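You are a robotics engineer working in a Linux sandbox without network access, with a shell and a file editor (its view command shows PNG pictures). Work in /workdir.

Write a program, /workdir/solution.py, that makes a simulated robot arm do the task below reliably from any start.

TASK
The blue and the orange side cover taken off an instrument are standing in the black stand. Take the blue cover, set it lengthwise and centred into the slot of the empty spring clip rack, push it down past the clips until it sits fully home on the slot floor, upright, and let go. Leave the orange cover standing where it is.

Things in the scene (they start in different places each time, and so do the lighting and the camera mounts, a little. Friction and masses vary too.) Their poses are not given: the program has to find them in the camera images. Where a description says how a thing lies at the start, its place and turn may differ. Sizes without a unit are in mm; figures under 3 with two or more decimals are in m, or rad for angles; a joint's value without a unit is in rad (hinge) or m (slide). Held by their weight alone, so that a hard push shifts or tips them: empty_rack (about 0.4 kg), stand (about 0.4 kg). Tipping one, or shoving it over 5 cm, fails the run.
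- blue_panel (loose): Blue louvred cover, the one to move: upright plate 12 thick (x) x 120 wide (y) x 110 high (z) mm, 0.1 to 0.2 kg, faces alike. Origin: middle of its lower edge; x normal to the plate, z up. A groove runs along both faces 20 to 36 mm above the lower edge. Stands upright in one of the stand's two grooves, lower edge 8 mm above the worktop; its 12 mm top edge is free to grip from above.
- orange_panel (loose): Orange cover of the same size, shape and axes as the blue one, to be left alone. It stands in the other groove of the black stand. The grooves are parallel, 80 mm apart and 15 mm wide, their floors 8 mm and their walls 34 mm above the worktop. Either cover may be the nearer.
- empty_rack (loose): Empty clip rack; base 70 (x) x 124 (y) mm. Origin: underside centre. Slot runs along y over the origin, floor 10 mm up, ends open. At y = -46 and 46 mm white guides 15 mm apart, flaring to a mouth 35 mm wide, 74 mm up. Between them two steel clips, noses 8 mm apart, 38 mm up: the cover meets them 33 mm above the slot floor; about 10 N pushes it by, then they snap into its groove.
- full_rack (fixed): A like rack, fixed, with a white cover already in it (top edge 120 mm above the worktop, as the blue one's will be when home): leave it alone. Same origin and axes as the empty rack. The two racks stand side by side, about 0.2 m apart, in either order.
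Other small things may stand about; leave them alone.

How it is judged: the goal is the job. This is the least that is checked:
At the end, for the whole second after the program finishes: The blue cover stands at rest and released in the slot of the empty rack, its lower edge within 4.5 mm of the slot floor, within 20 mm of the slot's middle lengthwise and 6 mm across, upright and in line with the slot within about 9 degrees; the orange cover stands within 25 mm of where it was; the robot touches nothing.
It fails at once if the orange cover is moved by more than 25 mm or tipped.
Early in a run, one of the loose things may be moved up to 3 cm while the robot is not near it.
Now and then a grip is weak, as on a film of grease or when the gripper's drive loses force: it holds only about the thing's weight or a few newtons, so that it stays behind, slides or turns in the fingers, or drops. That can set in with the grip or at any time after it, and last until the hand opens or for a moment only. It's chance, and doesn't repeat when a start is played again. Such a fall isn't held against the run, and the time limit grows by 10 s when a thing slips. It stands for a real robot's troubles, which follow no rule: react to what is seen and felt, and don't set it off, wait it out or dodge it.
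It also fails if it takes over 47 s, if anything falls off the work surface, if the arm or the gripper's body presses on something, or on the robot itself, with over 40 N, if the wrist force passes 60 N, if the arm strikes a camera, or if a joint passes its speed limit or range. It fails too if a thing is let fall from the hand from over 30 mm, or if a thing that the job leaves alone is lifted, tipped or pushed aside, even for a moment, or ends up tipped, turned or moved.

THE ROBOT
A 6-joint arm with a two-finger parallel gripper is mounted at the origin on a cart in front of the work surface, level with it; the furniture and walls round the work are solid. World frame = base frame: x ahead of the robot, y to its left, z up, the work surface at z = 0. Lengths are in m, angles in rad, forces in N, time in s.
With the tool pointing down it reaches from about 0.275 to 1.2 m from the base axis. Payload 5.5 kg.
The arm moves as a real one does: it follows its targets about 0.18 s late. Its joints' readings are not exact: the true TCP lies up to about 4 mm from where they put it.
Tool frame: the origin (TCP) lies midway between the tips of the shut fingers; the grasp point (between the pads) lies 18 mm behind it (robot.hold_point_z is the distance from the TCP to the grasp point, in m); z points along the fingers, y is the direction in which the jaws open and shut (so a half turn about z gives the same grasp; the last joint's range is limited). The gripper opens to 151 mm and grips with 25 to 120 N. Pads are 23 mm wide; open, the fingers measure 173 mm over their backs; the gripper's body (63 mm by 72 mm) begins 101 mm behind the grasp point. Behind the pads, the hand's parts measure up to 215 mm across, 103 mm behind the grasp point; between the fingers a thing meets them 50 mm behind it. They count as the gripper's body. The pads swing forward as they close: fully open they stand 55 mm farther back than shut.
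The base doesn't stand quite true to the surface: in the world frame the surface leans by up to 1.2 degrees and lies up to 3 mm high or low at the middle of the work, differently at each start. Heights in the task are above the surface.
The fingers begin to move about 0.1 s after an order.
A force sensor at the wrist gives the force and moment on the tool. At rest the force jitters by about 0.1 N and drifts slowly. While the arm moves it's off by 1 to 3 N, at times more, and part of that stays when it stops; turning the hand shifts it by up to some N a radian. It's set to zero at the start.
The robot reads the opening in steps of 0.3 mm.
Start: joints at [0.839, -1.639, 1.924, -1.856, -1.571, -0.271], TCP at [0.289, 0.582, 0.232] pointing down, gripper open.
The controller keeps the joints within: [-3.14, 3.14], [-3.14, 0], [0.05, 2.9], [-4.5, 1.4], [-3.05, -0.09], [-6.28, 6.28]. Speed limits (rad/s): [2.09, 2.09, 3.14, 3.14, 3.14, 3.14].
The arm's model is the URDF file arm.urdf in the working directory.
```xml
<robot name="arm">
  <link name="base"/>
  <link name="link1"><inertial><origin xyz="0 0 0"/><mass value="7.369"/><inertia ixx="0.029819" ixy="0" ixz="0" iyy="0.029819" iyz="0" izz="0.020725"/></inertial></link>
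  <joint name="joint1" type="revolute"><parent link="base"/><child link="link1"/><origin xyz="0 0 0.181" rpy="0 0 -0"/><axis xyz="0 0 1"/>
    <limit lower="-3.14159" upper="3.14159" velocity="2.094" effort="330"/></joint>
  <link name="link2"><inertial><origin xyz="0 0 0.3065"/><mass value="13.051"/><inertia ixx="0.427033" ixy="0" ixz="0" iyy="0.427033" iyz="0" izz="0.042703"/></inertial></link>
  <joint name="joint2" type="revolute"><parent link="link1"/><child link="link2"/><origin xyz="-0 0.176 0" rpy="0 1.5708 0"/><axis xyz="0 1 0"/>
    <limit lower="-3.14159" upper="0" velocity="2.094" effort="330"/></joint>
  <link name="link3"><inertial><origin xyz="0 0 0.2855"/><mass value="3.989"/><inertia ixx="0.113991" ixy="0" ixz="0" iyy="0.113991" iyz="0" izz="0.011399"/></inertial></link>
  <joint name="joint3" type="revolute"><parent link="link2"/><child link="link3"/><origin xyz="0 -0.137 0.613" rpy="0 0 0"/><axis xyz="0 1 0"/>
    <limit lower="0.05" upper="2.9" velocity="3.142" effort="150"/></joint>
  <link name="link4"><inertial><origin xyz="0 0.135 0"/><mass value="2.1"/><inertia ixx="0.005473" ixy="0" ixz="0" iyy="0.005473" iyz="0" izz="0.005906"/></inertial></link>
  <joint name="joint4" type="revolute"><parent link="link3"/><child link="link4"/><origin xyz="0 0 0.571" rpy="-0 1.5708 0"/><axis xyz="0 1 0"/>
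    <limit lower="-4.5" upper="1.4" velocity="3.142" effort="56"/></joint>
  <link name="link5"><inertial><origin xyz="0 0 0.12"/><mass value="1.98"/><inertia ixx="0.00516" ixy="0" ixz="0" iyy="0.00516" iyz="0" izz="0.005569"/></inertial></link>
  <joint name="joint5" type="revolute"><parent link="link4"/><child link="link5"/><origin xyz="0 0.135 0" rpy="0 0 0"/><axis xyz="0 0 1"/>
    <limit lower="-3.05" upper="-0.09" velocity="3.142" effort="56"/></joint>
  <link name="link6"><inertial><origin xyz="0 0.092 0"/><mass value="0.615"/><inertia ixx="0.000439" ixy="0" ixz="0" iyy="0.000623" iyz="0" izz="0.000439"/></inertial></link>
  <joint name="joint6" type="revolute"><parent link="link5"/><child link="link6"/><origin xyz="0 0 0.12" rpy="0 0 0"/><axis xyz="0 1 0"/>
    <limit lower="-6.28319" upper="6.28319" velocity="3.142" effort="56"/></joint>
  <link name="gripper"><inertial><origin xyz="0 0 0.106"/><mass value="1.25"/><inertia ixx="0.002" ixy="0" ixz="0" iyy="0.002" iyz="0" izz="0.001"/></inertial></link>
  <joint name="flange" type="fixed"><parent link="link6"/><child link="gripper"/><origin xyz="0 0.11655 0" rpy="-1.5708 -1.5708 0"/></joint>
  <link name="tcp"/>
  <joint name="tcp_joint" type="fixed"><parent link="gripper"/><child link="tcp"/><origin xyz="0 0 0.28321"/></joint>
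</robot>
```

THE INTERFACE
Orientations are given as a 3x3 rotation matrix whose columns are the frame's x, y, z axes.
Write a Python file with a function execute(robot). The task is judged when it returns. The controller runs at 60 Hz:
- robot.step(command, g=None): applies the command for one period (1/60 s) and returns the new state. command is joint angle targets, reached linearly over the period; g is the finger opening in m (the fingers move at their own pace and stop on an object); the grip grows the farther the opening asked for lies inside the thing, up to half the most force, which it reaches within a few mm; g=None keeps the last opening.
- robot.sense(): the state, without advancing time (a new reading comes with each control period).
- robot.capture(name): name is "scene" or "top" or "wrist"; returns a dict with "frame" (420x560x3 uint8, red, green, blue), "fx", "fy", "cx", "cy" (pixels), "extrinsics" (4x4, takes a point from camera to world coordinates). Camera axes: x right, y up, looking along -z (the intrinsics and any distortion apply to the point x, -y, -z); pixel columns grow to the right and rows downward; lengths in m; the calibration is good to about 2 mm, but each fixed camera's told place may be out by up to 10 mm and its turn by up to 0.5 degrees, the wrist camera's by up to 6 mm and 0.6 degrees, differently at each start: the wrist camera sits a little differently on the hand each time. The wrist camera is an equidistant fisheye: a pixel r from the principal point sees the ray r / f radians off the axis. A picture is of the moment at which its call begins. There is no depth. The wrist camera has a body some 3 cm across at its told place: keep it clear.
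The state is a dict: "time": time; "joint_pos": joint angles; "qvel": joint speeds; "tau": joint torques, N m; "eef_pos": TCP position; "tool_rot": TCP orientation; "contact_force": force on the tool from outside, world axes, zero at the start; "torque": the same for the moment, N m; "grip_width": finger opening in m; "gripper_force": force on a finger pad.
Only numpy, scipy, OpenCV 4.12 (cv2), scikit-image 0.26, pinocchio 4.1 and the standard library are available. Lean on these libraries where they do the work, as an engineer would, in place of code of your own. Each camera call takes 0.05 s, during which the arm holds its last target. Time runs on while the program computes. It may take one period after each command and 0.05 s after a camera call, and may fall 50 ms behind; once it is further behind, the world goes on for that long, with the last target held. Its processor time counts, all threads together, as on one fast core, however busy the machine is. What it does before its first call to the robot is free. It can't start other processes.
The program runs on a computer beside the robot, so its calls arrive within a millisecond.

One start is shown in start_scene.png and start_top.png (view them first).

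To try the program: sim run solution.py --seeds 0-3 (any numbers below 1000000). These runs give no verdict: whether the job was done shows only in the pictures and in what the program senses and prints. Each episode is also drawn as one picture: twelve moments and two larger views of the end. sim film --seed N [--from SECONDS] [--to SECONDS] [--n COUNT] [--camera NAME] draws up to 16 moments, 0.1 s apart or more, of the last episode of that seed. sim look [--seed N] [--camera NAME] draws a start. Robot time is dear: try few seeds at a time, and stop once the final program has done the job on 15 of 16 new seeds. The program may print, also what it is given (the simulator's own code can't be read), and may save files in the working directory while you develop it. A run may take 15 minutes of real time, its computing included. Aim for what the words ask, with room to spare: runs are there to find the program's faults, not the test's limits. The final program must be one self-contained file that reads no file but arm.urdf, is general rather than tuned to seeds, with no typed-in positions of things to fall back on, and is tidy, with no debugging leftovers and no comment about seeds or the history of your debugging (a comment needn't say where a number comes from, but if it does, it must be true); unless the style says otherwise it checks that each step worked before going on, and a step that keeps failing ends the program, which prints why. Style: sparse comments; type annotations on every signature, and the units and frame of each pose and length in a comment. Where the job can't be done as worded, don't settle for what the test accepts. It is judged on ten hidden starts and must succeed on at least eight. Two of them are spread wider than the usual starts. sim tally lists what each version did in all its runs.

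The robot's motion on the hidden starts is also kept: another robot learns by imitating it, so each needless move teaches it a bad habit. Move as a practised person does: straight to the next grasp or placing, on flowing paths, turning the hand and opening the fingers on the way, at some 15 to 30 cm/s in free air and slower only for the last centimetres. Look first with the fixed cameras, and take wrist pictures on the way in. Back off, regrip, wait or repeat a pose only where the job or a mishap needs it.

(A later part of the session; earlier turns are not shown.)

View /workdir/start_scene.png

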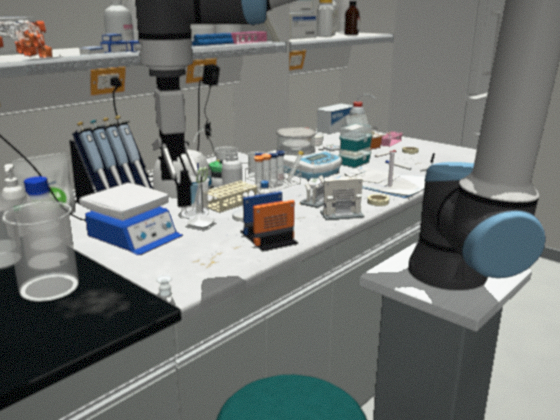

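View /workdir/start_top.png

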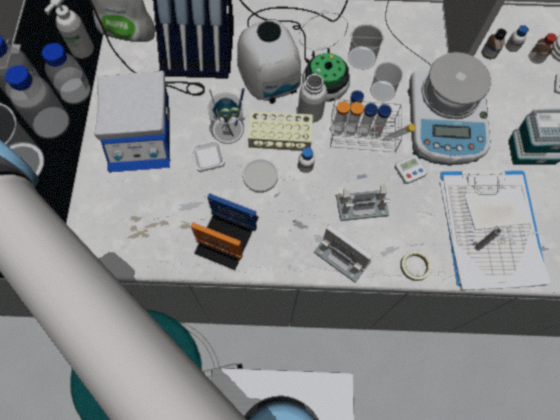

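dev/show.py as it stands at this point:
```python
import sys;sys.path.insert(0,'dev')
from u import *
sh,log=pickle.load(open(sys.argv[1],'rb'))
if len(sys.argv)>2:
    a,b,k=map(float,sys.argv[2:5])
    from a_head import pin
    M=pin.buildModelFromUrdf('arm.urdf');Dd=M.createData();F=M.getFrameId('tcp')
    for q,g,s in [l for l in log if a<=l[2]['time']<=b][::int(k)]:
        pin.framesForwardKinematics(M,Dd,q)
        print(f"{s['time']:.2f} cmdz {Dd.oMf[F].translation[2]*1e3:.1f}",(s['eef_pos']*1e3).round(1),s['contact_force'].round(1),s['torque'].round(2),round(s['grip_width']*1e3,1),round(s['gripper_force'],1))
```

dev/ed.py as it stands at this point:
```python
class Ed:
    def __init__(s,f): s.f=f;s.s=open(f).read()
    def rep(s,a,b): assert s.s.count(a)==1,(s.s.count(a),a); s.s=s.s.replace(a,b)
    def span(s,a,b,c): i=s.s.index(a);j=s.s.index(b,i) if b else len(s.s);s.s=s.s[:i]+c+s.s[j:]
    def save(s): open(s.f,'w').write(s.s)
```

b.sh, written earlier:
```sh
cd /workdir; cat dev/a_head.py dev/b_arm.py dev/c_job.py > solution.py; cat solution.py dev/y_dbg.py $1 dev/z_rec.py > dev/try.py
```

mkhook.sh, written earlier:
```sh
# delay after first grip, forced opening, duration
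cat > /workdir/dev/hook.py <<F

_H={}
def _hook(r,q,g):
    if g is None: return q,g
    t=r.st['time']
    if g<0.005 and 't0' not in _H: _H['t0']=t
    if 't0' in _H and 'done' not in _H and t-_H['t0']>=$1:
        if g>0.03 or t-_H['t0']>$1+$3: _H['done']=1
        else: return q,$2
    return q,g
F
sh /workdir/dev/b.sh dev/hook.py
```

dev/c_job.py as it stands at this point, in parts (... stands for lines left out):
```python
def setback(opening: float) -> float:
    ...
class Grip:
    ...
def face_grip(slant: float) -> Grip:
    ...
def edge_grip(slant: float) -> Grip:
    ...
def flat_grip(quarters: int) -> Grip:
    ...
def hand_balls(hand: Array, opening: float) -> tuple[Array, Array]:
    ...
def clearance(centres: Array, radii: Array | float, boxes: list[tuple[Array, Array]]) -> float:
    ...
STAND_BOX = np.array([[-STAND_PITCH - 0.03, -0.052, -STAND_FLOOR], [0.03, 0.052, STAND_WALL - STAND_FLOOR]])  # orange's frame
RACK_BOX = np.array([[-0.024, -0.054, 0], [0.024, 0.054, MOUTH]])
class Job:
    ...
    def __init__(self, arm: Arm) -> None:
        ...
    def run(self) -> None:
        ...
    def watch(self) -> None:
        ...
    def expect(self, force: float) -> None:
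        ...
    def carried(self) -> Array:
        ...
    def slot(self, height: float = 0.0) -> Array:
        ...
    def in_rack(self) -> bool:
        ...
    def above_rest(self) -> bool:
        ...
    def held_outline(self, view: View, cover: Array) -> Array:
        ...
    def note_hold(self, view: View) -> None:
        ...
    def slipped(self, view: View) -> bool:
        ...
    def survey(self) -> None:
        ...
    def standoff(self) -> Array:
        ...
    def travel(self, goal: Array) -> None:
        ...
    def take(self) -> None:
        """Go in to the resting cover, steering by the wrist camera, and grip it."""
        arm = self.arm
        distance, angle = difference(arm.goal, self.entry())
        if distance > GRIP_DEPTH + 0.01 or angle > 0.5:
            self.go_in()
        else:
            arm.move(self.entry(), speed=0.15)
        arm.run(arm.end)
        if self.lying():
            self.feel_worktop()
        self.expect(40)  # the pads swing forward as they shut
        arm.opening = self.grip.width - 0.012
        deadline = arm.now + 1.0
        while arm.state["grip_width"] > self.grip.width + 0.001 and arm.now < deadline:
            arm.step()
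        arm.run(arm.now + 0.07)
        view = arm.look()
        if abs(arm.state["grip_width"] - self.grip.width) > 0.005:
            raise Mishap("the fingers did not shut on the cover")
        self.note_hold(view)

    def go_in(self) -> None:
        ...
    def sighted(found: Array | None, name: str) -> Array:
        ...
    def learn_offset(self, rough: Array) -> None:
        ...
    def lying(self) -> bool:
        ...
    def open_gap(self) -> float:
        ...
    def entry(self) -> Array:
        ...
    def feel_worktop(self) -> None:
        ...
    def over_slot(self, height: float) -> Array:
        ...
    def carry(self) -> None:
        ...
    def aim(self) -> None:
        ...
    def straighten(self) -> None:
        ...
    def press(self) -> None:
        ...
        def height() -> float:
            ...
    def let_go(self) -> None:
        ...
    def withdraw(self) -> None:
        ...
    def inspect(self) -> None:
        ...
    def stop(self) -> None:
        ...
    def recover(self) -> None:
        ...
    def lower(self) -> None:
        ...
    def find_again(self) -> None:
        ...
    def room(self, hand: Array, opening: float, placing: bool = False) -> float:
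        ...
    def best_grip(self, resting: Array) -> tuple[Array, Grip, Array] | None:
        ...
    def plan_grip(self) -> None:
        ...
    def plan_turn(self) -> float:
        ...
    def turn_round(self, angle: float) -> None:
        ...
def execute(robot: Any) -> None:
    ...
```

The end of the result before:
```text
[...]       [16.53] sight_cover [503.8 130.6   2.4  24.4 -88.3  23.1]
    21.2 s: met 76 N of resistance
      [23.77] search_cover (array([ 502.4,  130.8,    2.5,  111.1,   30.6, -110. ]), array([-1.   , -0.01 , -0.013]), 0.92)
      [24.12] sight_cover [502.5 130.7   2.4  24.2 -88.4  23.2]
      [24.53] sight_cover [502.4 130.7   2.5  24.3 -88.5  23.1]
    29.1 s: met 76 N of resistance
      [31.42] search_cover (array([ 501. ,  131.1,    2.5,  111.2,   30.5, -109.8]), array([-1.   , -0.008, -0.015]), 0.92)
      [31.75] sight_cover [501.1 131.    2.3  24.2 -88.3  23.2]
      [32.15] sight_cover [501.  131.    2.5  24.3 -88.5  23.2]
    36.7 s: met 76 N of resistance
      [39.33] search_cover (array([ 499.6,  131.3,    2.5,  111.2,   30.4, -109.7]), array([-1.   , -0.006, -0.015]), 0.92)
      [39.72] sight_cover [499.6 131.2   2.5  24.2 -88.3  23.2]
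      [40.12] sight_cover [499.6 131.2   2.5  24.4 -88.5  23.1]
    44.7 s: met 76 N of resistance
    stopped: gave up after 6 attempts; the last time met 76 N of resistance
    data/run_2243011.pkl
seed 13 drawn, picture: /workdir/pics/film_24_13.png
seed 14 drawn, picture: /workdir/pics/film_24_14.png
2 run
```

```bash
cd /workdir; python3 dev/show.py data/run_2243011.pkl 12.2 13.0 4;python3 dev/show.py data/run_2243011.pkl 13.0 13.9 1; python3 dev/show.py data/run_2230288.pkl 13.5 14.1 1
```

```text
12.20 cmdz -31.1 [458.  103.  -30.1] [ 0.3  0.2 -0.3] [-0.04  0.02 -0.01] 128.0 0.0
12.27 cmdz -31.5 [458.  103.  -30.5] [ 0.3  0.4 -0.2] [-0.04  0.03 -0.01] 128.0 0.0
12.33 cmdz -31.9 [458.  103.  -30.9] [ 0.3  0.3 -0.1] [-0.06  0.03 -0.  ] 128.0 0.0
12.40 cmdz -32.3 [458.  103.  -31.3] [-0.   0.2 -0.2] [-0.06  0.07 -0.01] 128.0 0.0
12.47 cmdz -32.7 [458.  103.  -31.7] [ 0.4  0.1 -0. ] [-0.05  0.03  0.02] 128.0 0.0
12.53 cmdz -33.1 [458.  103.  -32.1] [ 0.4  0.1 -0.1] [-0.05  0.02  0.  ] 128.0 0.0
12.60 cmdz -33.5 [458.  103.  -32.5] [0.4 0.2 0. ] [-0.05  0.05  0.02] 128.0 0.0
12.67 cmdz -33.9 [457.9 103.  -32.9] [0.3 0.1 0.1] [-0.05  0.04 -0.01] 128.0 0.0
12.73 cmdz -34.3 [458.  103.  -33.3] [ 0.4  0.5 -0.1] [-0.06  0.03 -0.02] 128.0 0.0
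12.80 cmdz -34.7 [457.9 103.1 -33.7] [ 0.3  0.6 -0. ] [-0.05  0.03  0.  ] 128.0 0.0
12.87 cmdz -33.8 [458.1 103.  -34. ] [-4.8  2.5 14.2] [ 0.14  2.63 -0.27] 128.0 7.2
12.93 cmdz -32.0 [458.1 103.  -34. ] [-6.1  2.8 15.7] [ 0.25  3.18 -0.33] 128.0 7.9
13.00 cmdz -27.6 [458.  103.  -33.6] [ 0.1  0.6 -0.5] [-0.07  0.04 -0.01] 128.0 0.0
13.00 cmdz -27.6 [458.  103.  -33.6] [ 0.1  0.6 -0.5] [-0.07  0.04 -0.01] 128.0 0.0
13.02 cmdz -26.4 [458.  103.  -33.4] [-0.   0.7 -0.8] [-0.05  0.04 -0.01] 128.0 0.0
13.03 cmdz -25.2 [457.9 103.1 -33.1] [-0.1  0.5 -0.8] [-0.07  0.03  0.  ] 128.0 0.0
13.05 cmdz -24.1 [457.9 103.  -32.6] [-0.1  0.4 -1.1] [-0.06  0.03 -0.  ] 128.0 0.0
13.07 cmdz -23.1 [457.9 103.1 -32. ] [-0.1  0.9 -1.3] [-0.05  0.04  0.  ] 128.0 0.0
13.08 cmdz -22.4 [457.8 103.  -31.5] [ 0.1  0.6 -1.1] [-0.06  0.03 -0.01] 128.0 0.0
13.10 cmdz -21.8 [457.8 103.1 -30.8] [ 0.2  0.7 -0.6] [-0.06  0.04 -0.  ] 128.0 0.0
13.12 cmdz -21.4 [457.8 103.  -30. ] [ 0.1  0.5 -0.3] [-0.04  0.06 -0.  ] 128.0 0.0
13.13 cmdz -21.2 [457.9 103.  -29.2] [ 0.4  0.4 -0.3] [-0.05  0.03 -0.  ] 128.0 0.0
13.15 cmdz -21.1 [457.9 103.1 -28.3] [0.3 0.7 0.1] [-0.04  0.05  0.  ] 128.0 0.0
13.17 cmdz -21.1 [457.9 103.  -27.5] [0.5 0.8 0.1] [-0.04  0.02 -0.  ] 128.0 0.0
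13.18 cmdz -21.1 [458.  103.  -26.7] [0.5 0.8 0.5] [-0.06  0.03 -0.01] 128.0 0.0
13.20 cmdz -21.1 [458.  103.  -25.9] [0.2 0.6 0.4] [-0.07  0.02 -0.  ] 128.0 0.0
13.22 cmdz -21.1 [458.  103.  -25.3] [0.3 0.5 0.6] [-0.04  0.04 -0.01] 128.0 0.0
13.23 cmdz -21.1 [458.1 103.  -24.6] [0.5 0.5 0.3] [-0.05  0.03 -0.01] 128.0 0.0
13.25 cmdz -21.1 [458.1 103.  -24.1] [0.4 0.7 0.3] [-0.05  0.02 -0.03] 128.0 0.0
13.27 cmdz -21.1 [458.1 103.  -23.6] [0.1 0.3 0.1] [-0.04  0.03  0.  ] 128.0 0.0
13.28 cmdz -21.1 [458.1 103.  -23.2] [-0.   0.2  0.5] [-0.04  0.02  0.  ] 128.0 0.0
13.30 cmdz -21.1 [458.1 103.  -22.8] [0.2 0.1 0.3] [-0.03  0.01  0.01] 128.0 0.0
13.32 cmdz -21.1 [458.2 103.  -22.5] [-0.3  0.   0.3] [-0.05  0.03  0.  ] 128.0 0.0
13.33 cmdz -21.1 [458.1 103.  -22.3] [ 0. -0.  0.] [-0.03  0.04 -0.01] 128.0 0.0
13.35 cmdz -21.1 [458.2 103.  -22.1] [-0.   0.3  0. ] [-0.05  0.03 -0.  ] 128.0 0.0
13.37 cmdz -21.1 [458.1 103.  -21.9] [ 0.   0.5 -0. ] [-0.04  0.02 -0.01] 128.0 0.0
13.38 cmdz -21.1 [458.1 103.  -21.8] [-0.1  0.5  0.1] [-0.05  0.04 -0.01] 128.0 0.0
13.40 cmdz -21.1 [458.1 103.  -21.7] [-0.2  0.1 -0.1] [-0.04  0.02 -0.  ] 128.0 0.0
13.42 cmdz -21.1 [458.1 103.  -21.6] [-0.3  0.4 -0.3] [-0.04  0.03 -0.  ] 128.0 0.0
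13.43 cmdz -21.1 [458.1 103.  -21.5] [-0.1  0.1 -0.1] [-0.04  0.03 -0.  ] 128.0 0.0
13.45 cmdz -21.1 [458.  103.  -21.4] [-0.   0.1  0. ] [-0.05  0.03 -0.01] 128.0 0.0
13.47 cmdz -21.1 [458.  103.  -21.4] [ 0.1  0.1 -0.1] [-0.05  0.04 -0.02] 128.0 0.0
13.48 cmdz -21.1 [458.1 103.  -21.3] [ 0.1  0.3 -0.5] [-0.04  0.01 -0.  ] 126.4 0.0
13.50 cmdz -21.1 [458.1 103.  -21.2] [ 0.1  0.1 -0.6] [-0.04 -0.01  0.01] 124.2 0.0
13.52 cmdz -21.1 [458.1 103.  -21.2] [ 0.1  0.1 -0.6] [-0.05  0.01  0.01] 121.8 0.0
13.53 cmdz -21.1 [458.  103.  -21.2] [ 0.2  0.2 -0.6] [-0.05  0.01 -0.01] 119.0 0.0
13.55 cmdz -21.1 [458.  103.  -21.2] [ 0.1  0.3 -0.7] [-0.06  0.02  0.02] 116.6 0.0
13.57 cmdz -21.1 [458.  103.  -21.2] [ 0.1  0.2 -0.7] [-0.05  0.02 -0.01] 113.8 0.0
13.58 cmdz -21.1 [458.  103.  -21.2] [ 0.   0.2 -0.5] [-0.04  0.01 -0.01] 111.1 0.0
13.60 cmdz -21.1 [458.  103.  -21.1] [-24.    1.1  72. ] [0.88 8.74 0.1 ] 108.9 41.3
13.62 cmdz -16.4 [458.5 102.9 -20.7] [-7.4  2.2 35.7] [0.37 3.92 0.02] 108.1 65.9
13.63 cmdz -16.4 [459.  102.8 -20.4] [-4.7  1.4 21.4] [ 0.11  2.83 -0.06] 108.1 70.7
13.65 cmdz -16.4 [459.  102.8 -20.3] [-3.   1.5 18.1] [-0.02  2.01 -0.06] 108.1 72.0
13.67 cmdz -16.4 [458.9 102.8 -20.2] [3.1 0.7 8.6] [ 0.03 -0.38 -0.05] 107.8 75.8
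13.68 cmdz -16.4 [458.7 102.8 -19.9] [ 1.7 -0.3 -0.7] [-0.12 -0.23 -0.  ] 107.8 81.1
13.70 cmdz -16.4 [458.4 102.9 -19.7] [ 0.4 -0.1 -2. ] [-0.06  0.06  0.  ] 107.8 80.9
13.72 cmdz -16.4 [458.  102.9 -19.5] [ 0.3 -0.5 -1.5] [-0.04  0.11  0.01] 107.8 80.9
13.73 cmdz -16.4 [457.7 103.  -19.2] [-0.2 -0.  -1.5] [-0.04  0.12  0.  ] 107.8 80.9
13.75 cmdz -16.4 [457.3 103.  -19. ] [-0.3 -0.2 -1.3] [-0.04  0.11  0.01] 107.8 80.9
13.77 cmdz -16.4 [457.2 103.  -18.6] [-0.2  0.4 -1. ] [-0.06  0.08  0.  ] 107.8 80.9
13.78 cmdz -16.4 [457.  103.1 -18.3] [ 0.1  0.4 -1.1] [-0.06  0.08 -0.01] 107.8 80.9
13.80 cmdz -16.4 [456.9 103.1 -18. ] [ 0.   0.2 -1.2] [-0.07  0.06  0.  ] 107.8 80.9
13.82 cmdz -16.4 [456.8 103.  -17.8] [ 0.2  0.3 -1.3] [-0.06  0.06 -0.01] 107.8 80.9
13.83 cmdz -16.4 [456.8 103.1 -17.5] [ 0.2  0.1 -1.3] [-0.06  0.06 -0.01] 107.8 80.9
13.85 cmdz -16.4 [456.7 103.1 -17.4] [ 0.  -0.1 -1.1] [-0.06  0.05 -0.01] 107.8 80.9
13.87 cmdz -16.4 [456.7 103.1 -17.2] [-0.1  0.  -1. ] [-0.06  0.04 -0.01] 107.8 80.9
13.88 cmdz -16.4 [456.7 103.1 -17. ] [-0.  0. -1.] [-0.07  0.06  0.  ] 107.8 80.9
13.90 cmdz -16.4 [456.6 103.1 -17. ] [-0.   0.2 -0.7] [-0.06  0.08  0.01] 109.2 27.8
13.50 cmdz -3.2 [580.1  69.5  -8.8] [-1.1  0.1  0.7] [-0.96 -1.57 -0.03] 137.9 0.0
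13.52 cmdz -3.2 [580.2  69.4  -8. ] [-1.4 -0.3  0.7] [-0.96 -1.56 -0.02] 137.9 0.0
13.53 cmdz -3.2 [580.1  69.5  -7.4] [-1.  -0.5  0.6] [-0.95 -1.56 -0.03] 137.9 0.0
13.55 cmdz -3.2 [580.2  69.4  -6.7] [-1.1 -0.4  0.5] [-0.96 -1.55 -0.02] 137.9 0.0
13.57 cmdz -3.2 [580.2  69.4  -6.2] [-0.9 -0.3  0.8] [-0.97 -1.55 -0.02] 137.9 0.0
13.58 cmdz -3.2 [580.3  69.4  -5.7] [-0.7 -0.3  0.6] [-0.97 -1.57 -0.03] 137.9 0.0
13.60 cmdz -3.2 [580.3  69.5  -5.3] [-0.9 -0.2  0.5] [-0.94 -1.6  -0.04] 137.9 0.0
13.62 cmdz -3.2 [580.3  69.4  -5. ] [-1.   0.1  0.5] [-0.96 -1.57 -0.03] 137.9 0.0
13.63 cmdz -3.2 [580.2  69.4  -4.7] [-1.2 -0.1  0.9] [-0.97 -1.57 -0.07] 137.9 0.0
13.65 cmdz -3.2 [580.2  69.4  -4.4] [-1.3 -0.3  0.6] [-0.95 -1.57 -0.03] 137.9 0.0
13.67 cmdz -3.2 [580.2  69.4  -4.2] [-1.1 -0.2  0.5] [-0.96 -1.59 -0.03] 137.9 0.0
13.68 cmdz -3.2 [580.2  69.4  -4. ] [-1.2 -0.2  0.5] [-0.97 -1.59 -0.04] 137.9 0.0
13.70 cmdz -3.2 [580.3  69.4  -3.9] [-1.2 -0.   0.1] [-0.98 -1.62 -0.04] 136.5 0.0
13.72 cmdz -3.2 [580.3  69.3  -3.8] [-1.4 -0.  -0.1] [-0.98 -1.59 -0.03] 134.3 0.0
13.73 cmdz -3.2 [580.2  69.4  -3.7] [-1.4 -0.2  0.3] [-0.98 -1.61 -0.06] 132.1 0.0
13.75 cmdz -3.2 [580.3  69.4  -3.6] [-1.2 -0.   0.3] [-0.98 -1.59 -0.02] 129.7 0.0
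13.77 cmdz -3.2 [580.2  69.4  -3.5] [-1.2 -0.1  0.5] [-0.98 -1.58 -0.02] 126.9 0.0
13.78 cmdz -3.2 [580.2  69.5  -3.5] [-1.2 -0.1  0.3] [-0.98 -1.6  -0.04] 124.5 0.0
13.80 cmdz -3.2 [580.2  69.4  -3.4] [-1.1  0.1  0.4] [-0.98 -1.61 -0.05] 121.5 0.0
13.82 cmdz -3.2 [580.2  69.4  -3.4] [ 2.9 -1.  20.4] [ 1.75  1.35 -0.23] 119.0 41.8
13.83 cmdz -3.2 [580.3  69.5  -3.1] [-1.9 -2.  20. ] [1.16 2.07 0.33] 118.2 80.9
13.85 cmdz -3.2 [580.4  69.5  -2.9] [-1.9 -0.  11.9] [0.55 0.82 0.11] 118.2 84.1
13.87 cmdz -3.2 [580.5  69.4  -2.8] [-2.   0.1 10.3] [0.45 0.47 0.02] 118.2 84.2
13.88 cmdz -3.2 [580.5  69.5  -2.8] [-1.5 -0.  10. ] [ 0.33  0.27 -0.01] 118.2 84.2
13.90 cmdz -3.2 [580.4  69.4  -2.8] [-1.4 -0.1  9.7] [ 0.3   0.16 -0.04] 118.2 84.2
13.92 cmdz -3.2 [580.4  69.5  -2.8] [-1.2 -0.1  9.7] [ 0.27  0.11 -0.05] 118.2 84.2
13.98 cmdz -3.2 [580.4  69.5  -2.8] [-1.1 -0.1  9.3] [ 0.22  0.04 -0.06] 118.2 84.3
14.00 cmdz -3.2 [580.4  69.5  -2.8] [-1.1 -0.1  9.3] [ 0.21  0.01 -0.06] 118.2 84.3
14.02 cmdz -3.2 [580.4  69.4  -2.8] [-1.  -0.3  9.2] [ 0.23  0.01 -0.06] 118.2 84.3
14.03 cmdz -3.1 [580.4  69.5  -2.8] [-1.  -0.1  9.1] [ 0.22  0.01 -0.07] 118.2 84.3
14.05 cmdz -3.0 [580.4  69.5  -2.8] [-0.9 -0.1  9.2] [ 0.22 -0.02 -0.08] 118.2 84.3
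14.07 cmdz -2.8 [580.4  69.4  -2.8] [-1.1 -0.1  9.1] [ 0.18 -0.03 -0.07] 118.2 84.3
14.08 cmdz -2.6 [580.5  69.4  -2.8] [-1.  -0.1  8.9] [ 0.19 -0.05 -0.09] 118.2 84.4
14.10 cmdz -2.2 [580.4  69.5  -2.8] [-0.9 -0.1  8.7] [ 0.15 -0.13 -0.09] 118.2 84.5
```

```bash
cd /workdir; python3 - <<'E'
import sys;sys.path.insert(0,'dev')
from ed import Ed
e=Ed('dev/c_job.py')
e.rep('''        self.expect(40)  # the pads swing forward as they shut
        arm.opening''','''        self.expect(45)  # the pads swing forward as they shut
        if self.grip.width != THICK:  # wide pads swing fast, and would jolt the cover into the worktop
            for arm.opening in np.arange(self.grip.width + 0.01, self.grip.width - 0.005, -0.02 * PERIOD):
                arm.step()
        arm.opening''')
e.rep('''            for arm.opening in np.arange(self.grip.width + 0.01, self.grip.width - 0.005, -0.02 * PERIOD):
''','''            for extra in np.arange(0.01, -0.005, -0.02 * PERIOD):
                arm.opening = self.grip.width + extra
''')
e.save()
E
sh dev/mkhook.sh 1.6 0.016 0.4; sim run dev/try.py --seeds 14-15
```

```text
seed 14: ran (41.31 s, 0.09 s of it while the program computed)
  peaks (forces smoothed over 0.04 s; joint_speed as a share of its limit): {'wrist_N': 27.78, 'joint_speed': 0.42}
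  printed:
      [0.13] calibrate_wrist [-0.5  1.2  0.   0.   0.  -0. ]
      [0.25] find_covers [455.  303.    8.    0.    0.   30.5]
      [1.10] find_racks [array([519.6,   0.2,   0. ,   0. ,  -0. , -10.3]), array([653.4, -99.8,   0. ,   0. ,   0. ,  14.6])]
      [1.97] sight_cover [454.8 293.2   3.4   0.1  -0.4  30.4]
      [2.38] sight_cover [456.1 289.6   0.2  -0.1   0.1  30.1]
    5.3 s: the cover has left the hand
      [7.10] search_cover (array([ 508.6,  137.8,   -1.1,  109.4,   29.6, -111.3]), array([-1.   , -0.003,  0.016]), 0.95)
      [8.47] sight_cover [509.6 138.    2.5  24.4 -88.8  23.1]
      [8.85] sight_cover [509.8 138.1   2.7  24.4 -88.6  23.2]
      [19.50] let go at [-116.5   70.7    2.6 -103.3  -41.1 -101.7]
      grip 0.12 [-15.2   0.   57.9 165.8   0.  -70.1] tool z [-0.595 -0.388 -0.704] place [-0.706  0.128 -0.697]
      [24.45] sight_cover [ 417.2   78.3    1.8 -108.5  -32.7 -109.4]
      [24.85] sight_cover [ 417.5   78.4    2.4 -108.6  -32.8 -109.3]
      [36.07] sight_rack [537.1 -16.1  -2.3   0.   -0.  -10.5]
      [36.55] sight_rack [537.6 -16.2  -1.6   0.   -0.  -10.6]
      [38.57] let go at [-0.1 -0.   2.7 -0.   0.   0. ]
      [39.65] sight_cover [534.7 -15.2  10.7   0.1   1.1 -10.8]
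      [39.73] sight_rack [534.9 -15.4  -2.5   0.   -0.  -10.3]
    39.9 s: the cover is home (-0.3 mm across, 0.1 mm along, 3.2 mm up, as seen)
    data/run_2244027.pkl
seed 15: ran (39.78 s, 0.13 s of it while the program computed)
  peaks (forces smoothed over 0.04 s; joint_speed as a share of its limit): {'wrist_N': 30.75, 'joint_speed': 0.41}
  printed:
      [0.13] calibrate_wrist [ 6.  -1.  -1.8 -0.  -0.2  0. ]
      [0.30] find_covers [476.3 400.5   8.    0.   -0.  -28.5]
      [1.08] find_racks [array([ 601.9, -248.9,    0. ,    0. ,   -0. ,   -4.9]), array([476. ,  92.8,   0. ,   0. ,  -0. , -15.8])]
      [1.77] sight_cover [470.9 384.2   3.4   0.4   0.9 -25.7]
      [2.18] sight_cover [470.4 385.    3.4   0.1  -1.2 -26.2]
    5.1 s: the cover has left the hand
      [7.02] search_cover (array([387. , 229.6,  -4.3,  70.8,  66.4, -74.9]), array([-0.999, -0.023,  0.036]), 0.84)
      [8.65] sight_cover [391.6 231.5  -4.8  64.7 -70.5  66.1]
      [9.07] sight_cover [391.8 232.3  -0.6  64.9 -71.2  66.1]
      [19.77] let go at [-244.9  365.9   -1.   -67.3  -69.5  -67.9]
      grip 0.12 [-19.1   0.   61.  160.1   0.  -82.3] tool z [-0.032 -0.57  -0.821] place [ 0.81  -0.07  -0.582]
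      [23.17] sight_cover [383.8 117.6  -5.1 -68.8 -65.2 -72.8]
      [23.58] sight_cover [384.  117.4  -2.3 -68.8 -65.6 -72.7]
      [34.30] sight_rack [ 622.8 -236.9   -3.8    0.    -0.    -5.3]
      [34.95] sight_rack [ 624.3 -234.8   -7.4    0.    -0.    -4.5]
      [36.95] let go at [-1.   0.1  2.8  0.1  0.2  0.1]
      [38.03] sight_cover [ 626.6 -234.8    4.1   -0.2   -1.5  175.6]
      [38.17] sight_rack [ 625.1 -235.2   -5.3    0.    -0.    -5.2]
    38.4 s: the cover is home (-1.4 mm across, -0.5 mm along, -0.6 mm up, as seen)
    data/run_2244326.pkl
seed 14 drawn, picture: /workdir/pics/film_26_14.png
seed 15 drawn, picture: /workdir/pics/film_26_15.png
2 run
```

```bash
cd /workdir && sh dev/b.sh && wc solution.py && sed -n 1,520p solution.py
```

```bash
cd /workdir && sed -n 521,900p solution.py
```

```bash
cd /workdir && sed -n '901,$p' solution.py
```

```text
 1225  7458 58926 solution.py
"""Take the blue cover from the stand and press it home in the empty clip rack.

Units are m, rad, s and N. A pose is a 4x4 matrix, in the world frame unless noted.
"""
from __future__ import annotations

import itertools
import time
from dataclasses import dataclass, replace
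from typing import Any, Callable, Sequence

import cv2
import numpy as np
import pinocchio as pin
from scipy.optimize import least_squares
from skimage.measure import find_contours

Array = np.ndarray
Part = tuple[int, Array]  # material number, corners of a convex solid (m, object frame)
Colour = Callable[[Array], Array]  # picture -> how much each pixel has the colour
Scorer = Callable[[Array], Array]  # drawing (see Plan.draw) -> its score at each offset on a plan
Pace = Callable[[], None]  # called during long computations to keep the arm moving

cv2.setNumThreads(1)

PERIOD = 1 / 60  # s
CAPTURE_TIME = 0.05  # s
WORK_CENTRE, WORK_HALF = (0.56, 0.0), (0.32, 0.56)  # m, world xy: the area that is searched

# m, cover frame
THICK, WIDE, HIGH = 0.012, 0.120, 0.110
GROOVE = (0.020, 0.036)
# m above the worktop
STAND_FLOOR, STAND_WALL = 0.008, 0.034
SLOT_FLOOR, CLIP_MEET, MOUTH = 0.010, 0.043, 0.074
STAND_PITCH = 0.080  # m between the stand's grooves
RACK_PLANE = 0.03  # m above the worktop: the plane on which racks are compared with pictures

OPEN_TIP = (0.0105, -0.0575)  # m, tool x and z of the open fingertips' corners on the camera's side
LINK_SLOPE = 0.4  # tool -x over z of the wrist camera's line of sight past the fingers' links
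LINK = 0.0793  # m, radius on which the pads swing
PAD_HALF = 0.0115  # m, half a pad's width
GRIP_DEPTH = 0.044  # m from the cover's upper edge to the fingertips
TIP_GAP = 0.0025  # m left under the fingertips when they grip a lying cover
WEAK_GRIP = 20.0  # N on a pad

SPEED, SPIN_SPEED, TILT_SPEED = 0.27, 1.2, 0.7  # m/s, rad/s, rad/s
RAMP = 0.6  # s to reach full speed
LAG = 0.18  # s by which the arm follows its targets
SAFE_HEIGHT = 0.17  # m, world z at which the empty hand clears everything in the work area
CARRY_HEIGHT = 0.135  # m of the carried cover's lower edge above the slot floor; clears the other covers
BUMP = 12.0  # N of unexpected force
ATTEMPTS = 6


class Failure(Exception):
    """A step cannot be done; ends the program."""


class Mishap(Exception):
    """A step went wrong in a way that may be put right."""


class Contact(Mishap):
    """The hand or the cover has met something."""


# ---------------------------------------------------------------- geometry

def pose(xyz: Sequence[float] = (0, 0, 0), turn: Sequence[float] = (0, 0, 0)) -> Array:
    """Pose from a position (m) and a rotation vector (rad), in the caller's frame."""
    out = np.eye(4)
    out[:3, :3] = pin.exp3(np.asarray(turn, float))
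    out[:3, 3] = xyz
    return out


def nudged(base: Array, step: Array) -> Array:
    """The pose moved by step[:3] (m) and turned by step[3:] (rad), in its own frame."""
    return base @ pose(step[:3], step[3:])


def raised(base: Array, height: float) -> Array:
    """The pose moved up by a height (m, world)."""
    return pose((0, 0, height)) @ base


def spun(base: Array, angle: float) -> Array:
    """The pose turned (rad) about the vertical through its origin."""
    return pose(base[:3, 3], (0, 0, angle)) @ pose(-base[:3, 3]) @ base


def difference(a: Array, b: Array) -> tuple[float, float]:
    """Distance (m) and angle (rad) between two poses."""
    return float(np.linalg.norm(a[:3, 3] - b[:3, 3])), float(np.linalg.norm(pin.log3(a[:3, :3].T @ b[:3, :3])))


def apply(frame: Array, points: Array) -> Array:
    """Points (m) taken from a frame into its parent."""
    return np.asarray(points) @ frame[:3, :3].T + frame[:3, 3]


def yaw_of(frame: Array) -> float:
    """Heading (rad, world) of a cover or rack, taken from its y axis."""
    return float(np.arctan2(-frame[0, 1], frame[1, 1]))


def facing(frame: Array, along: Array) -> Array:
    """The pose or its half turn about z, whichever has its y axis nearer to `along`."""
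    return frame if frame[:3, 1] @ along >= 0 else frame @ pose(turn=(0, 0, np.pi))


def prism(profile: Sequence[tuple[float, float]], y0: float, y1: float) -> Array:
    """Corners of an xz profile drawn out along y (m, object frame)."""
    return np.array([(x, y, z) for x, z in profile for y in (y0, y1)])


def plate(z0: float, z1: float) -> Array:
    """Corners of the part of a cover between two heights (m, cover frame)."""
    return prism([(x, z) for x in (-THICK / 2, THICK / 2) for z in (z0, z1)], -WIDE / 2, WIDE / 2)


BASE, STEEL, CLIP, POST, FLARE, WHITE_TOP, WHITE_SIDE = range(7)
# Typical tints (see rack_features) of these surfaces.
RACK_TINTS = np.float32([[0.05, 0.0, -0.024], [0.03, -0.01, -0.008], [0.03, -0.01, -0.048], [-0.04, 0.01, -0.04],
                         [-0.04, 0.01, -0.012], [-0.04, 0.01, 0.008], [-0.04, 0.01, -0.04]])


def rack_layers(full: bool) -> list[list[Part]]:
    """A rack's solids, in layers from the bottom up; the figures are mm in the rack frame."""
    base = [(BASE, prism([(-35, 0), (35, 0), (35, 10), (-35, 10)], -62, 62))]
    flat, tall = [], []
    ring = 5.2 * np.array([(np.cos(a), np.sin(a), 0) for a in np.arange(8) * np.pi / 4])
    for side in np.array([[1, 1, 1], [-1, 1, 1]]):
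        flat.append((STEEL, side * prism([(12, 11), (28.5, 11)], -28.8, 28.8)))
        tall.append((CLIP, side * prism([(12, 10), (4, 39), (10.5, 56), (12.5, 56)], -25, 25)))
        for y in (-46, 46):
            flat.append((STEEL, side * (ring + (27.4, y, 11))))
            post = [(7.5, 10), (13.7, 10), (13.7, 56), (7.5, 56)]
            flare = [(7.5, 56.6), (11, 52), (24, 70.3), (20.5, 75)]
            tall += [(k, side * prism(p, y - 7.8, y + 7.8)) for k, p in ((POST, post), (FLARE, flare))]
    layers = [[(k, v / 1000) for k, v in layer] for layer in (base, flat, tall)]
    if full:
        top = SLOT_FLOOR + HIGH
        layers[2].append((WHITE_SIDE, plate(SLOT_FLOOR, top)))
        layers.append([(WHITE_TOP, plate(top, top))])
    return layers


RACKS = {full: rack_layers(full) for full in (False, True)}
COVER_BLOCKS = [plate(GROOVE[1], HIGH), plate(0, GROOVE[0])]  # the coloured parts of a cover


# ---------------------------------------------------------------- pictures

@dataclass
class View:
    """A picture with its calibration. `camera` is the camera's pose, `hand` the TCP's."""
    rgb: Array
    focal: Array
    centre: Array
    camera: Array
    fisheye: bool
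    hand: Array

    @property
    def eye(self) -> Array:
        return self.camera[:3, 3]

    def project(self, points: Array) -> Array:
        """Pixels of points (m, world)."""
        d = (points - self.eye) @ self.camera[:3, :3] * (1, -1, -1)
        r = np.hypot(d[..., 0], d[..., 1]) + 1e-12
        scale = np.arctan2(r, d[..., 2]) / r if self.fisheye else 1 / d[..., 2]
        return self.centre + self.focal * d[..., :2] * scale[..., None]

    def rays(self, pixels: Array) -> Array:
        """Unit directions (world) seen by pixels."""
        xy = (pixels - self.centre) / self.focal
        r = np.hypot(xy[..., 0], xy[..., 1])[..., None] + 1e-12
        angle = r if self.fisheye else np.arctan(r)
        d = np.concatenate([xy / r * np.sin(angle), np.cos(angle)], -1)
        return d * (1, -1, -1) @ self.camera[:3, :3].T

    def clear_of_hand(self, rays: Array) -> Array:
        """Which directions (world) pass on the camera's side of the fingers' links."""
        local = rays @ self.hand[:3, :3]
        return (-local[..., 0] < LINK_SLOPE * local[..., 2]) | (not self.fisheye)


def balanced(rgb: Array) -> Array:
    """The picture with its bright parts, which are mostly grey, made neutral."""
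    sample = rgb[::8, ::8].reshape(-1, 3)
    grey = np.median(sample[sample[:, 1] >= np.median(sample[:, 1])], axis=0) + 1
    return cv2.transform(np.ascontiguousarray(rgb), np.diag(grey.min() / grey))


class Plan:
    """A picture redrawn on a level plane: rows along world x, columns along world y."""

    def __init__(self, view: View, centre: Sequence[float], half: Sequence[float], cell: float) -> None:
        """centre (xyz), half (half size in x and y) and cell (pixel size): m, world."""
        self.eye, self.centre, self.cell = view.eye, np.array(centre, float), cell
        self.radius = np.round(np.array(half) / cell).astype(int)
        x, y = np.meshgrid(*(np.arange(-r, r + 1) * cell for r in self.radius), indexing="ij")
        points = self.centre + np.dstack([x, y, 0 * x])
        self.rgb = cv2.remap(view.rgb, view.project(points).astype(np.float32), None, cv2.INTER_LINEAR).astype(np.float32)
        self.open = self.rgb.any(axis=2) & view.clear_of_hand(points - view.eye)

    def place(self, index: Sequence[float]) -> Array:
        """The point (m, world) at a row and column."""
        return self.centre + np.append((np.array(index) - self.radius) * self.cell, 0)

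    def draw(self, layers: list[list[Part]], frame: Array, radius: Sequence[int]) -> Array:
        """Share of each pixel round the plan's centre that each material covers."""
        fine, radius = 3, np.array(radius)
        size = 2 * radius + 1
        canvas = np.full(size * fine, 255, np.uint8)
        eye_x = (self.eye - frame[:3, 3]) @ frame[:3, 0]
        # Within a layer, what lies beyond the plane x = 0 is painted first.
        parts = [p for layer in layers for p in sorted(layer, key=lambda p: np.sign(p[1][0, 0] + p[1][-1, 0]) * eye_x)]
        d = apply(frame, np.vstack([corners for _, corners in parts])) - self.eye
        xy = (self.eye - self.centre + d * (self.centre[2] - self.eye[2]) / d[:, 2:])[:, 1::-1]
        at = np.round(16 * ((xy / self.cell + radius[::-1] + 0.5) * fine - 0.5)).astype(np.int32)
        for material, corners in parts:
            hull = cv2.convexHull(at[:len(corners)])
            hull -= 7 * np.sign(2 * hull - hull.min(axis=0) - hull.max(axis=0))  # the fill includes its border
            cv2.fillConvexPoly(canvas, hull, material, shift=4)
            at = at[len(corners):]
        shares = [cv2.blur(cv2.compare(canvas, k, cv2.CMP_EQ), (fine, fine))[1::fine, 1::fine]
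                  for k in range(1 + max(k for k, _ in parts))]
        return np.atleast_3d(cv2.GaussianBlur(np.dstack(shares).astype(np.float32) / 255, (3, 3), 0.8))


def blueness(rgb: Array) -> Array:
    """Above 0.5 on the blue cover, in light or shade."""
    r, g, b = cv2.split(rgb.astype(np.float32))
    return np.minimum(b - r, 2 * (b - g)) / (13 + 0.14 * b + 0.0012 * b ** 2)


def orangeness(rgb: Array) -> Array:
    r, g, b = cv2.split(rgb.astype(np.float32))
    return np.minimum(r - b, 2 * (r - g)) / (0.5 * r + 14)


def darkness(rgb: Array) -> Array:
    """Above 0.5 on the black stand."""
    return 1 - rgb.max(axis=2) / 160


def fit(residual: Callable[[Array], Array], spread: Array, probe: Array, rounds: int) -> Array:
    """The small motion (see nudged) that best explains a picture, given its prior spread."""
    free = np.flatnonzero(spread)
    basis = np.eye(6)[free] * probe

    def costs(x: Array) -> Array:
        step = x @ basis
        return np.append(residual(step), step[free] / spread[free])

    def slopes(x: Array) -> Array:
        return np.array([costs(x + d) - costs(x - d) for d in np.eye(len(x)) / 2]).T

    return least_squares(costs, np.zeros(len(free)), slopes, max_nfev=rounds, ftol=1e-3,
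                         method="lm", x_scale=1.0).x @ basis


def calibrate_wrist(view: View, opening: float) -> Array:
    """Correction (camera frame) to the told wrist camera pose, from the wide open fingertips."""
    value = cv2.GaussianBlur(view.rgb.max(axis=2), (0, 0), 0.6)
    tips, seen, reach = [], [], 22
    for side in (-1, 1):
        tip = apply(view.hand, (OPEN_TIP[0], side * opening / 2, OPEN_TIP[1]))
        u, v = np.round(view.project(tip)).astype(int) - reach
        window = value[v:v + 2 * reach, u:u + 2 * reach]
        level = 0.2 * np.median(window[0]) + 0.8 * np.percentile(window, 3)
        outline = max(find_contours(window, level), key=len, default=np.zeros((1, 2)))[:, ::-1]
        corner = outline[np.argmin(outline @ (side, 1))]
        rim = np.append(window[0], window[:max(int(corner[1]) - 2, 1), [0, -1]])
        if rim.min() > max(level, 50) and len(outline) > reach:  # clear background
            tips.append(tip)
            seen.append(corner + (u, v) - 0.7 * np.array([side, 1]))  # so low a level lies inside the edge
    if not tips:
        return np.eye(4)
    offsets = seen - view.project(np.array(tips))
    if np.any(np.abs(offsets[0] - offsets[-1]) > (10, 4)):  # more than the mount explains: one merges with the stand
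        tips, seen = tips[:1], seen[:1]

    def residual(step: Array) -> Array:
        moved = replace(view, camera=nudged(view.camera, step))
        return (moved.project(np.array(tips)) - seen).ravel() / 0.5

    return nudged(np.eye(4), fit(residual, np.repeat([0.003, 0.005], 3), np.full(6, 1e-3), 10))


# ---------------------------------------------------------------- finding the covers

def cover_outline(view: View, guess: Array, margin: int, colour: Colour = blueness) -> Array:
    """Rays (world) along the edge of the coloured patches within `margin` pixels of the guess."""
    hull = cv2.convexHull(view.project(apply(guess, plate(0, HIGH))).astype(np.int32))
    near = np.zeros(view.rgb.shape[:2], np.uint8)
    cv2.fillConvexPoly(near, hull, 1)
    cv2.polylines(near, [hull], True, 1, 2 * margin)
    u, v, w, h = cv2.boundingRect(near)
    if min(w, h) < 3:
        return np.zeros((0, 3))
    rgb = cv2.GaussianBlur(view.rgb[v:v + h, u:u + w].astype(np.float32), (0, 0), 0.5)
    coloured, box = (colour(rgb) > 0.5).astype(np.uint8), np.ones((5, 5))
    # The edge lies where the colour is half as strong as just inside it, whatever the background.
    strength = np.abs(rgb[..., 2] - rgb[..., 0])
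    level = np.maximum(strength / (cv2.dilate(strength, box) + 1), cv2.erode(coloured, box))
    level = np.where(coloured, level, np.minimum(level, 0.45))
    lines = [c for c in find_contours(level, 0.5, mask=near[v:v + h, u:u + w] > 0) if len(c) > 15]
    pixels = np.vstack(lines + [np.zeros((0, 2))])[:, ::-1] + (u, v)
    return view.rays(pixels[::1 + len(pixels) // 300])


def outline_gaps(view: View, rays: Array, cover: Array) -> Array:
    """How many pixels each ray passes outside (+) or inside (-) the cover's outline."""
    gaps = []
    for block in COVER_BLOCKS:
        corners = apply(cover, block) - view.eye
        local = corners @ view.camera[:3, :3]
        flat = (local[:, :2] / local[:, 2:]).astype(np.float32)
        rim = corners[cv2.convexHull(flat, returnPoints=False).ravel()]
        normals = np.cross(rim, np.roll(rim, 1, axis=0))
        normals /= np.linalg.norm(normals, axis=1, keepdims=True) + 1e-12
        normals *= -np.sign(normals @ corners.mean(axis=0))[:, None]
        gaps.append((rays @ normals.T).max(axis=1))
    return np.minimum(*gaps) * view.focal[0]


def agreement(view: View, rays: Array, cover: Array) -> float:
    """Share of an outline that a cover pose accounts for; louvres and things in front count little."""
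    gap = outline_gaps(view, rays, cover)
    return float(np.sum(np.abs(gap) < 1.5) / max(np.where(gap < -1.5, 0.2, 1).sum(), 20))


def fit_outline(view: View, rays: Array, guess: Array, spread: Sequence[float], pace: Pace) -> Array:
    """Cover pose fitted to an outline.

    spread: how far the guess may be out (m and rad, cover frame, about the cover's middle).
    """
    middle, back = guess @ pose((0, 0, HIGH / 2)), pose((0, 0, -HIGH / 2))

    def residual(step: Array) -> Array:
        pace()
        gap = outline_gaps(view, rays, nudged(middle, step) @ back)
        soft = np.where(gap > 0, 1.5, 0.8)  # edges inside the outline may belong to something in front
        return 0.5 * np.sign(gap) * soft * np.sqrt(np.log1p((gap / soft) ** 2))

    return nudged(middle, fit(residual, np.array(spread), np.repeat([2e-4, 3e-3], 3), 15)) @ back


def fit_cover(view: View, guess: Array, spread: Sequence[float], pace: Pace, margin: int = 8,
              colour: Colour = blueness) -> Array:
    return fit_outline(view, cover_outline(view, guess, margin, colour), guess, spread, pace)


def match_colours(plan: Plan, solids: list[tuple[Colour, Array]], guess: Array, turns: Array,
                  pace: Pace) -> tuple[Array, float]:
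    """Best pose for coloured solids (m, cover frame), and its score of at most 1.

    The guess is tried all over the plan, turned about the plan's centre by each of `turns` (rad).
    """
    levels = np.dstack([np.where(colour(plan.rgb) > 0.5, 1, -0.3) for colour, _ in solids]).astype(np.float32)
    layers = [[(k, corners) for k, (_, corners) in enumerate(solids)]]
    centred = pose(-plan.centre) @ guess
    radius = [int((0.025 + max(np.abs(corners[:, :2]).max() for _, corners in solids)) / plan.cell)] * 2
    best = (guess, -np.inf)
    for turn in turns:
        pace()
        shares = plan.draw(layers, pose(plan.centre, (0, 0, turn)) @ centred, radius)
        halo = cv2.dilate(shares, np.ones((3, 3))).reshape(shares.shape)
        scores = cv2.matchTemplate(levels, 1.5 * shares - 0.5 * halo, cv2.TM_CCORR) / shares.sum()
        index = np.unravel_index(scores.argmax(), scores.shape)
        if scores[index] > best[1]:
            best = (pose(plan.place(np.add(index, radius)), (0, 0, turn)) @ centred, float(scores[index]))
    return best


def find_covers(view: View, pace: Pace) -> tuple[Array, Array] | None:
    """Poses of the blue and the orange cover in the stand, from a fixed camera."""
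    plan = Plan(view, (*WORK_CENTRE, 0.09), WORK_HALF, 0.004)
    count, _, stats, centres = cv2.connectedComponentsWithStats((orangeness(plan.rgb) > 0.5).astype(np.uint8))
    floor = prism([(-0.02, 0), (STAND_PITCH + 0.02, 0)], -0.045, 0.045)
    stand = [(darkness, floor), (blueness, COVER_BLOCKS[0]), (orangeness, COVER_BLOCKS[0] + (STAND_PITCH, 0, 0))]
    for patch in 1 + np.argsort(-stats[1:count, cv2.CC_STAT_AREA])[:2]:
        near = Plan(view, plan.place(centres[patch, ::-1]), (0.24, 0.24), 0.005)
        blue, score = match_colours(near, stand, pose((*near.centre[:2], STAND_FLOOR)), np.arange(24) * np.pi / 12, pace)
        if score > 0.3:
            spread = (0.02, 0.02, 0, 0, 0, 0.15)
            orange = fit_cover(view, blue @ pose((STAND_PITCH, 0, 0)), spread, pace, 5, orangeness)
            return fit_cover(view, blue, spread, pace, 5), orange
    return None


def sight_cover(view: View, guess: Array, reach: float, tilt: float, pace: Pace) -> Array | None:
    """Pose of the blue cover from the wrist camera, within `reach` (m) and about `tilt` (rad) of the guess."""
    into = np.linalg.inv(view.hand @ pose(turn=(np.pi, 0, 0)))  # to a frame in which the hand points down
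    local = replace(view, camera=into @ view.camera, hand=into @ view.hand)
    plan = Plan(local, apply(into @ guess, (0, 0, 0.75 * HIGH)), (0.09 + reach,) * 2, 0.002)
    cover, score = match_colours(plan, [(blueness, COVER_BLOCKS[0])], into @ guess, np.radians(np.arange(-16, 17, 4)), pace)
    cover = np.linalg.inv(into) @ cover
    rays = cover_outline(view, cover, 8)
    cover = fit_outline(view, rays, cover, (0.01, 0.01, 0.005, tilt, max(tilt, 0.05), 0.1), pace)
    return cover if score > 0.05 and agreement(view, rays, cover) > 0.35 else None


def search_cover(view: View, near: Array, reach: float, pace: Pace) -> tuple[Array, float]:
    """Pose of the blue cover, however it lies, within `reach` (m) of a point on the worktop (m, world).

    Also returns how well it overlaps the blue pixels, from 0 to 1.
    """
    solids = [(blueness, block) for block in COVER_BLOCKS]
    found = []
    for turn in [(0, lean, 0) for lean in np.radians([0, 20, 45, 70, 90])] + [(np.pi / 2, 0, 0)]:
        lying = pose(turn=turn) @ pose((0, 0, -HIGH / 2))
        middle = near - (0, 0, apply(lying, plate(0, HIGH))[:, 2].min())
        plan = Plan(view, middle, (reach + 0.09,) * 2, 0.004)
        cover = match_colours(plan, solids, pose(middle) @ lying, np.arange(24) * np.pi / 12, pace)[0]
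        for margin in (20, 8):
            cover = fit_cover(view, cover, (0.015, 0.015, 0.015, 0.15, 0.15, 0.15), pace, margin)
        plan = Plan(view, apply(cover, (0, 0, HIGH / 2)), (0.11, 0.11), 0.002)
        drawn = plan.draw([[(0, block) for block in COVER_BLOCKS]], cover, plan.radius)[..., 0] > 0.5
        blue = (blueness(plan.rgb) > 0.5) & (cv2.dilate(drawn.astype(np.uint8), np.ones((21, 21))) > 0)
        sunk = max(near[2] - 0.012 - apply(cover, plate(0, HIGH))[:, 2].min(), 0)
        found.append((cover, float((drawn & blue).sum() / max((drawn | blue).sum(), 1) - 5 * sunk)))
    return max(found, key=lambda f: f[1])


# ---------------------------------------------------------------- finding the racks

def rack_features(plan: Plan) -> tuple[Array, Array]:
    """Tints of a plan, and a mask of the pixels that could be rack or worktop.

    The tints are log blue-yellow, green-magenta and a little of the brightness, each against
    the worktop's. Shadows change only the last.
    """
    r, g, b = cv2.split(np.log(cv2.GaussianBlur(plan.rgb, (3, 3), 0.6) + 2))
    tints = np.dstack([(b - r) / 1.41, (2 * g - r - b) / 2.45, 0.08 * g])
    greyish = plan.open & (np.abs(tints[..., 0]) < 0.25) & (g > np.log(40))
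    if greyish.any():
        tints -= np.median(tints[greyish][::3], axis=0)
    plain = plan.open & (np.abs(tints).max(axis=2) < 0.14) & (g > np.log(24))
    return tints, cv2.erode(plain.astype(np.uint8), np.ones((3, 3))) > 0


def edge_field(image: Array, faint: float) -> Array:
    """Cosine and sine of twice the edge direction, fading where the slope per pixel is below `faint`."""
    dx, dy = (cv2.Sobel(image, -1, *axis, scale=1 / 8) for axis in ((1, 0), (0, 1)))
    field = np.dstack([(dx ** 2 - dy ** 2).sum(axis=2), (2 * dx * dy).sum(axis=2)])
    return field / (np.linalg.norm(field, axis=2, keepdims=True) + faint ** 2)


def edge_scorer(tints: Array, plain: Array) -> Scorer:
    """Scores by edge directions, which stains, shadows and a half-hidden rack upset little."""
    edges = edge_field(tints, 0.006) * plain[..., None]

    def score(shares: Array) -> Array:
        model = edge_field(shares, 0.2)
        strength = np.linalg.norm(model, axis=2)
        shown = cv2.matchTemplate(plain.astype(np.float32), strength, cv2.TM_CCORR)
        return cv2.matchTemplate(edges, model, cv2.TM_CCORR) / (0.85 * shown + 0.15 * strength.sum())
    return score


def tint_scorer(tints: Array, plain: Array) -> Scorer:
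    """Scores by the surfaces' typical tints, which tell a distant rack from clutter."""
    tints = tints * plain[..., None]

    def score(shares: Array) -> Array:
        return cv2.matchTemplate(tints, shares @ RACK_TINTS[:shares.shape[2]], cv2.TM_CCOEFF_NORMED)
    return score


def match_rack(plan: Plan, scorer: Scorer, full: bool, yaws: Array, count: int, apart: float, pace: Pace) -> list[Array]:
    """The `count` best rack poses on the plan, at least `apart` (m) apart, each with one of the yaws (rad)."""
    radius, height = int(0.08 / plan.cell), plan.centre[2] - RACK_PLANE
    layers = []
    for yaw in yaws:
        pace()
        layers.append(scorer(plan.draw(RACKS[full], pose((*plan.centre[:2], height), (0, 0, yaw)), (radius, radius))))
    scores, best = np.max(layers, axis=0), yaws[np.argmax(layers, axis=0)]
    poses = []
    for _ in range(count):
        row, column = map(int, np.unravel_index(scores.argmax(), scores.shape))
        poses.append(pose((*plan.place((row + radius, column + radius))[:2], height), (0, 0, best[row, column])))
        cv2.circle(scores, (column, row), int(apart / plan.cell), -1, -1)
    return poses


def fit_rack(view: View, guess: Array, full: bool, pace: Pace) -> tuple[Array, float]:
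    """Rack pose fitted with each surface's colour left free, and a score from 0 to 1."""
    # The wrist camera is near enough to judge height, and sees the hand's shadow on the rack.
    cell, lift, channels = (0.002, 0.004, 2) if view.fisheye else (0.003, 0, 3)
    plan = Plan(view, apply(guess, (0, 0, RACK_PLANE)), (0.095, 0.095), cell)
    tints, plain = rack_features(plan)
    drawn = plan.draw(RACKS[full], guess, plan.radius).sum(axis=2) > 0.5
    around = cv2.distanceTransform((~drawn).astype(np.uint8), cv2.DIST_L2, 3) < 0.012 / cell
    used = plain & around
    if used.sum() < (0.12 if view.fisheye else 0.6) * around.sum():
        return guess, 0.0
    seen = tints[used][:, :channels]

    def trust(misfit: Array) -> Array:
        """Weights that discount stains and the like."""
        return 1 / np.sqrt(1 + (misfit ** 2).sum(axis=1, keepdims=True) / 0.025 ** 2)

    def residual(step: Array) -> Array:
        pace()
        shares = plan.draw(RACKS[full], nudged(guess, step), plan.radius)[used]
        shares = np.hstack([shares, np.ones_like(shares[:, :1])])
        weighted = shares
        for _ in range(2):
            colours = np.linalg.solve(weighted.T @ shares + 0.3 * np.eye(shares.shape[1]), weighted.T @ seen)
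            misfit = shares @ colours.astype(np.float32) - seen
            weighted = shares * trust(misfit) ** 2
        return (misfit * trust(misfit)).ravel()

    step = fit(lambda s: residual(s) / 0.03, np.array([0.02, 0.02, lift, 0, 0, 0.2]), cell * np.array([1, 1, 4, 1, 1, 20]), 5)
```

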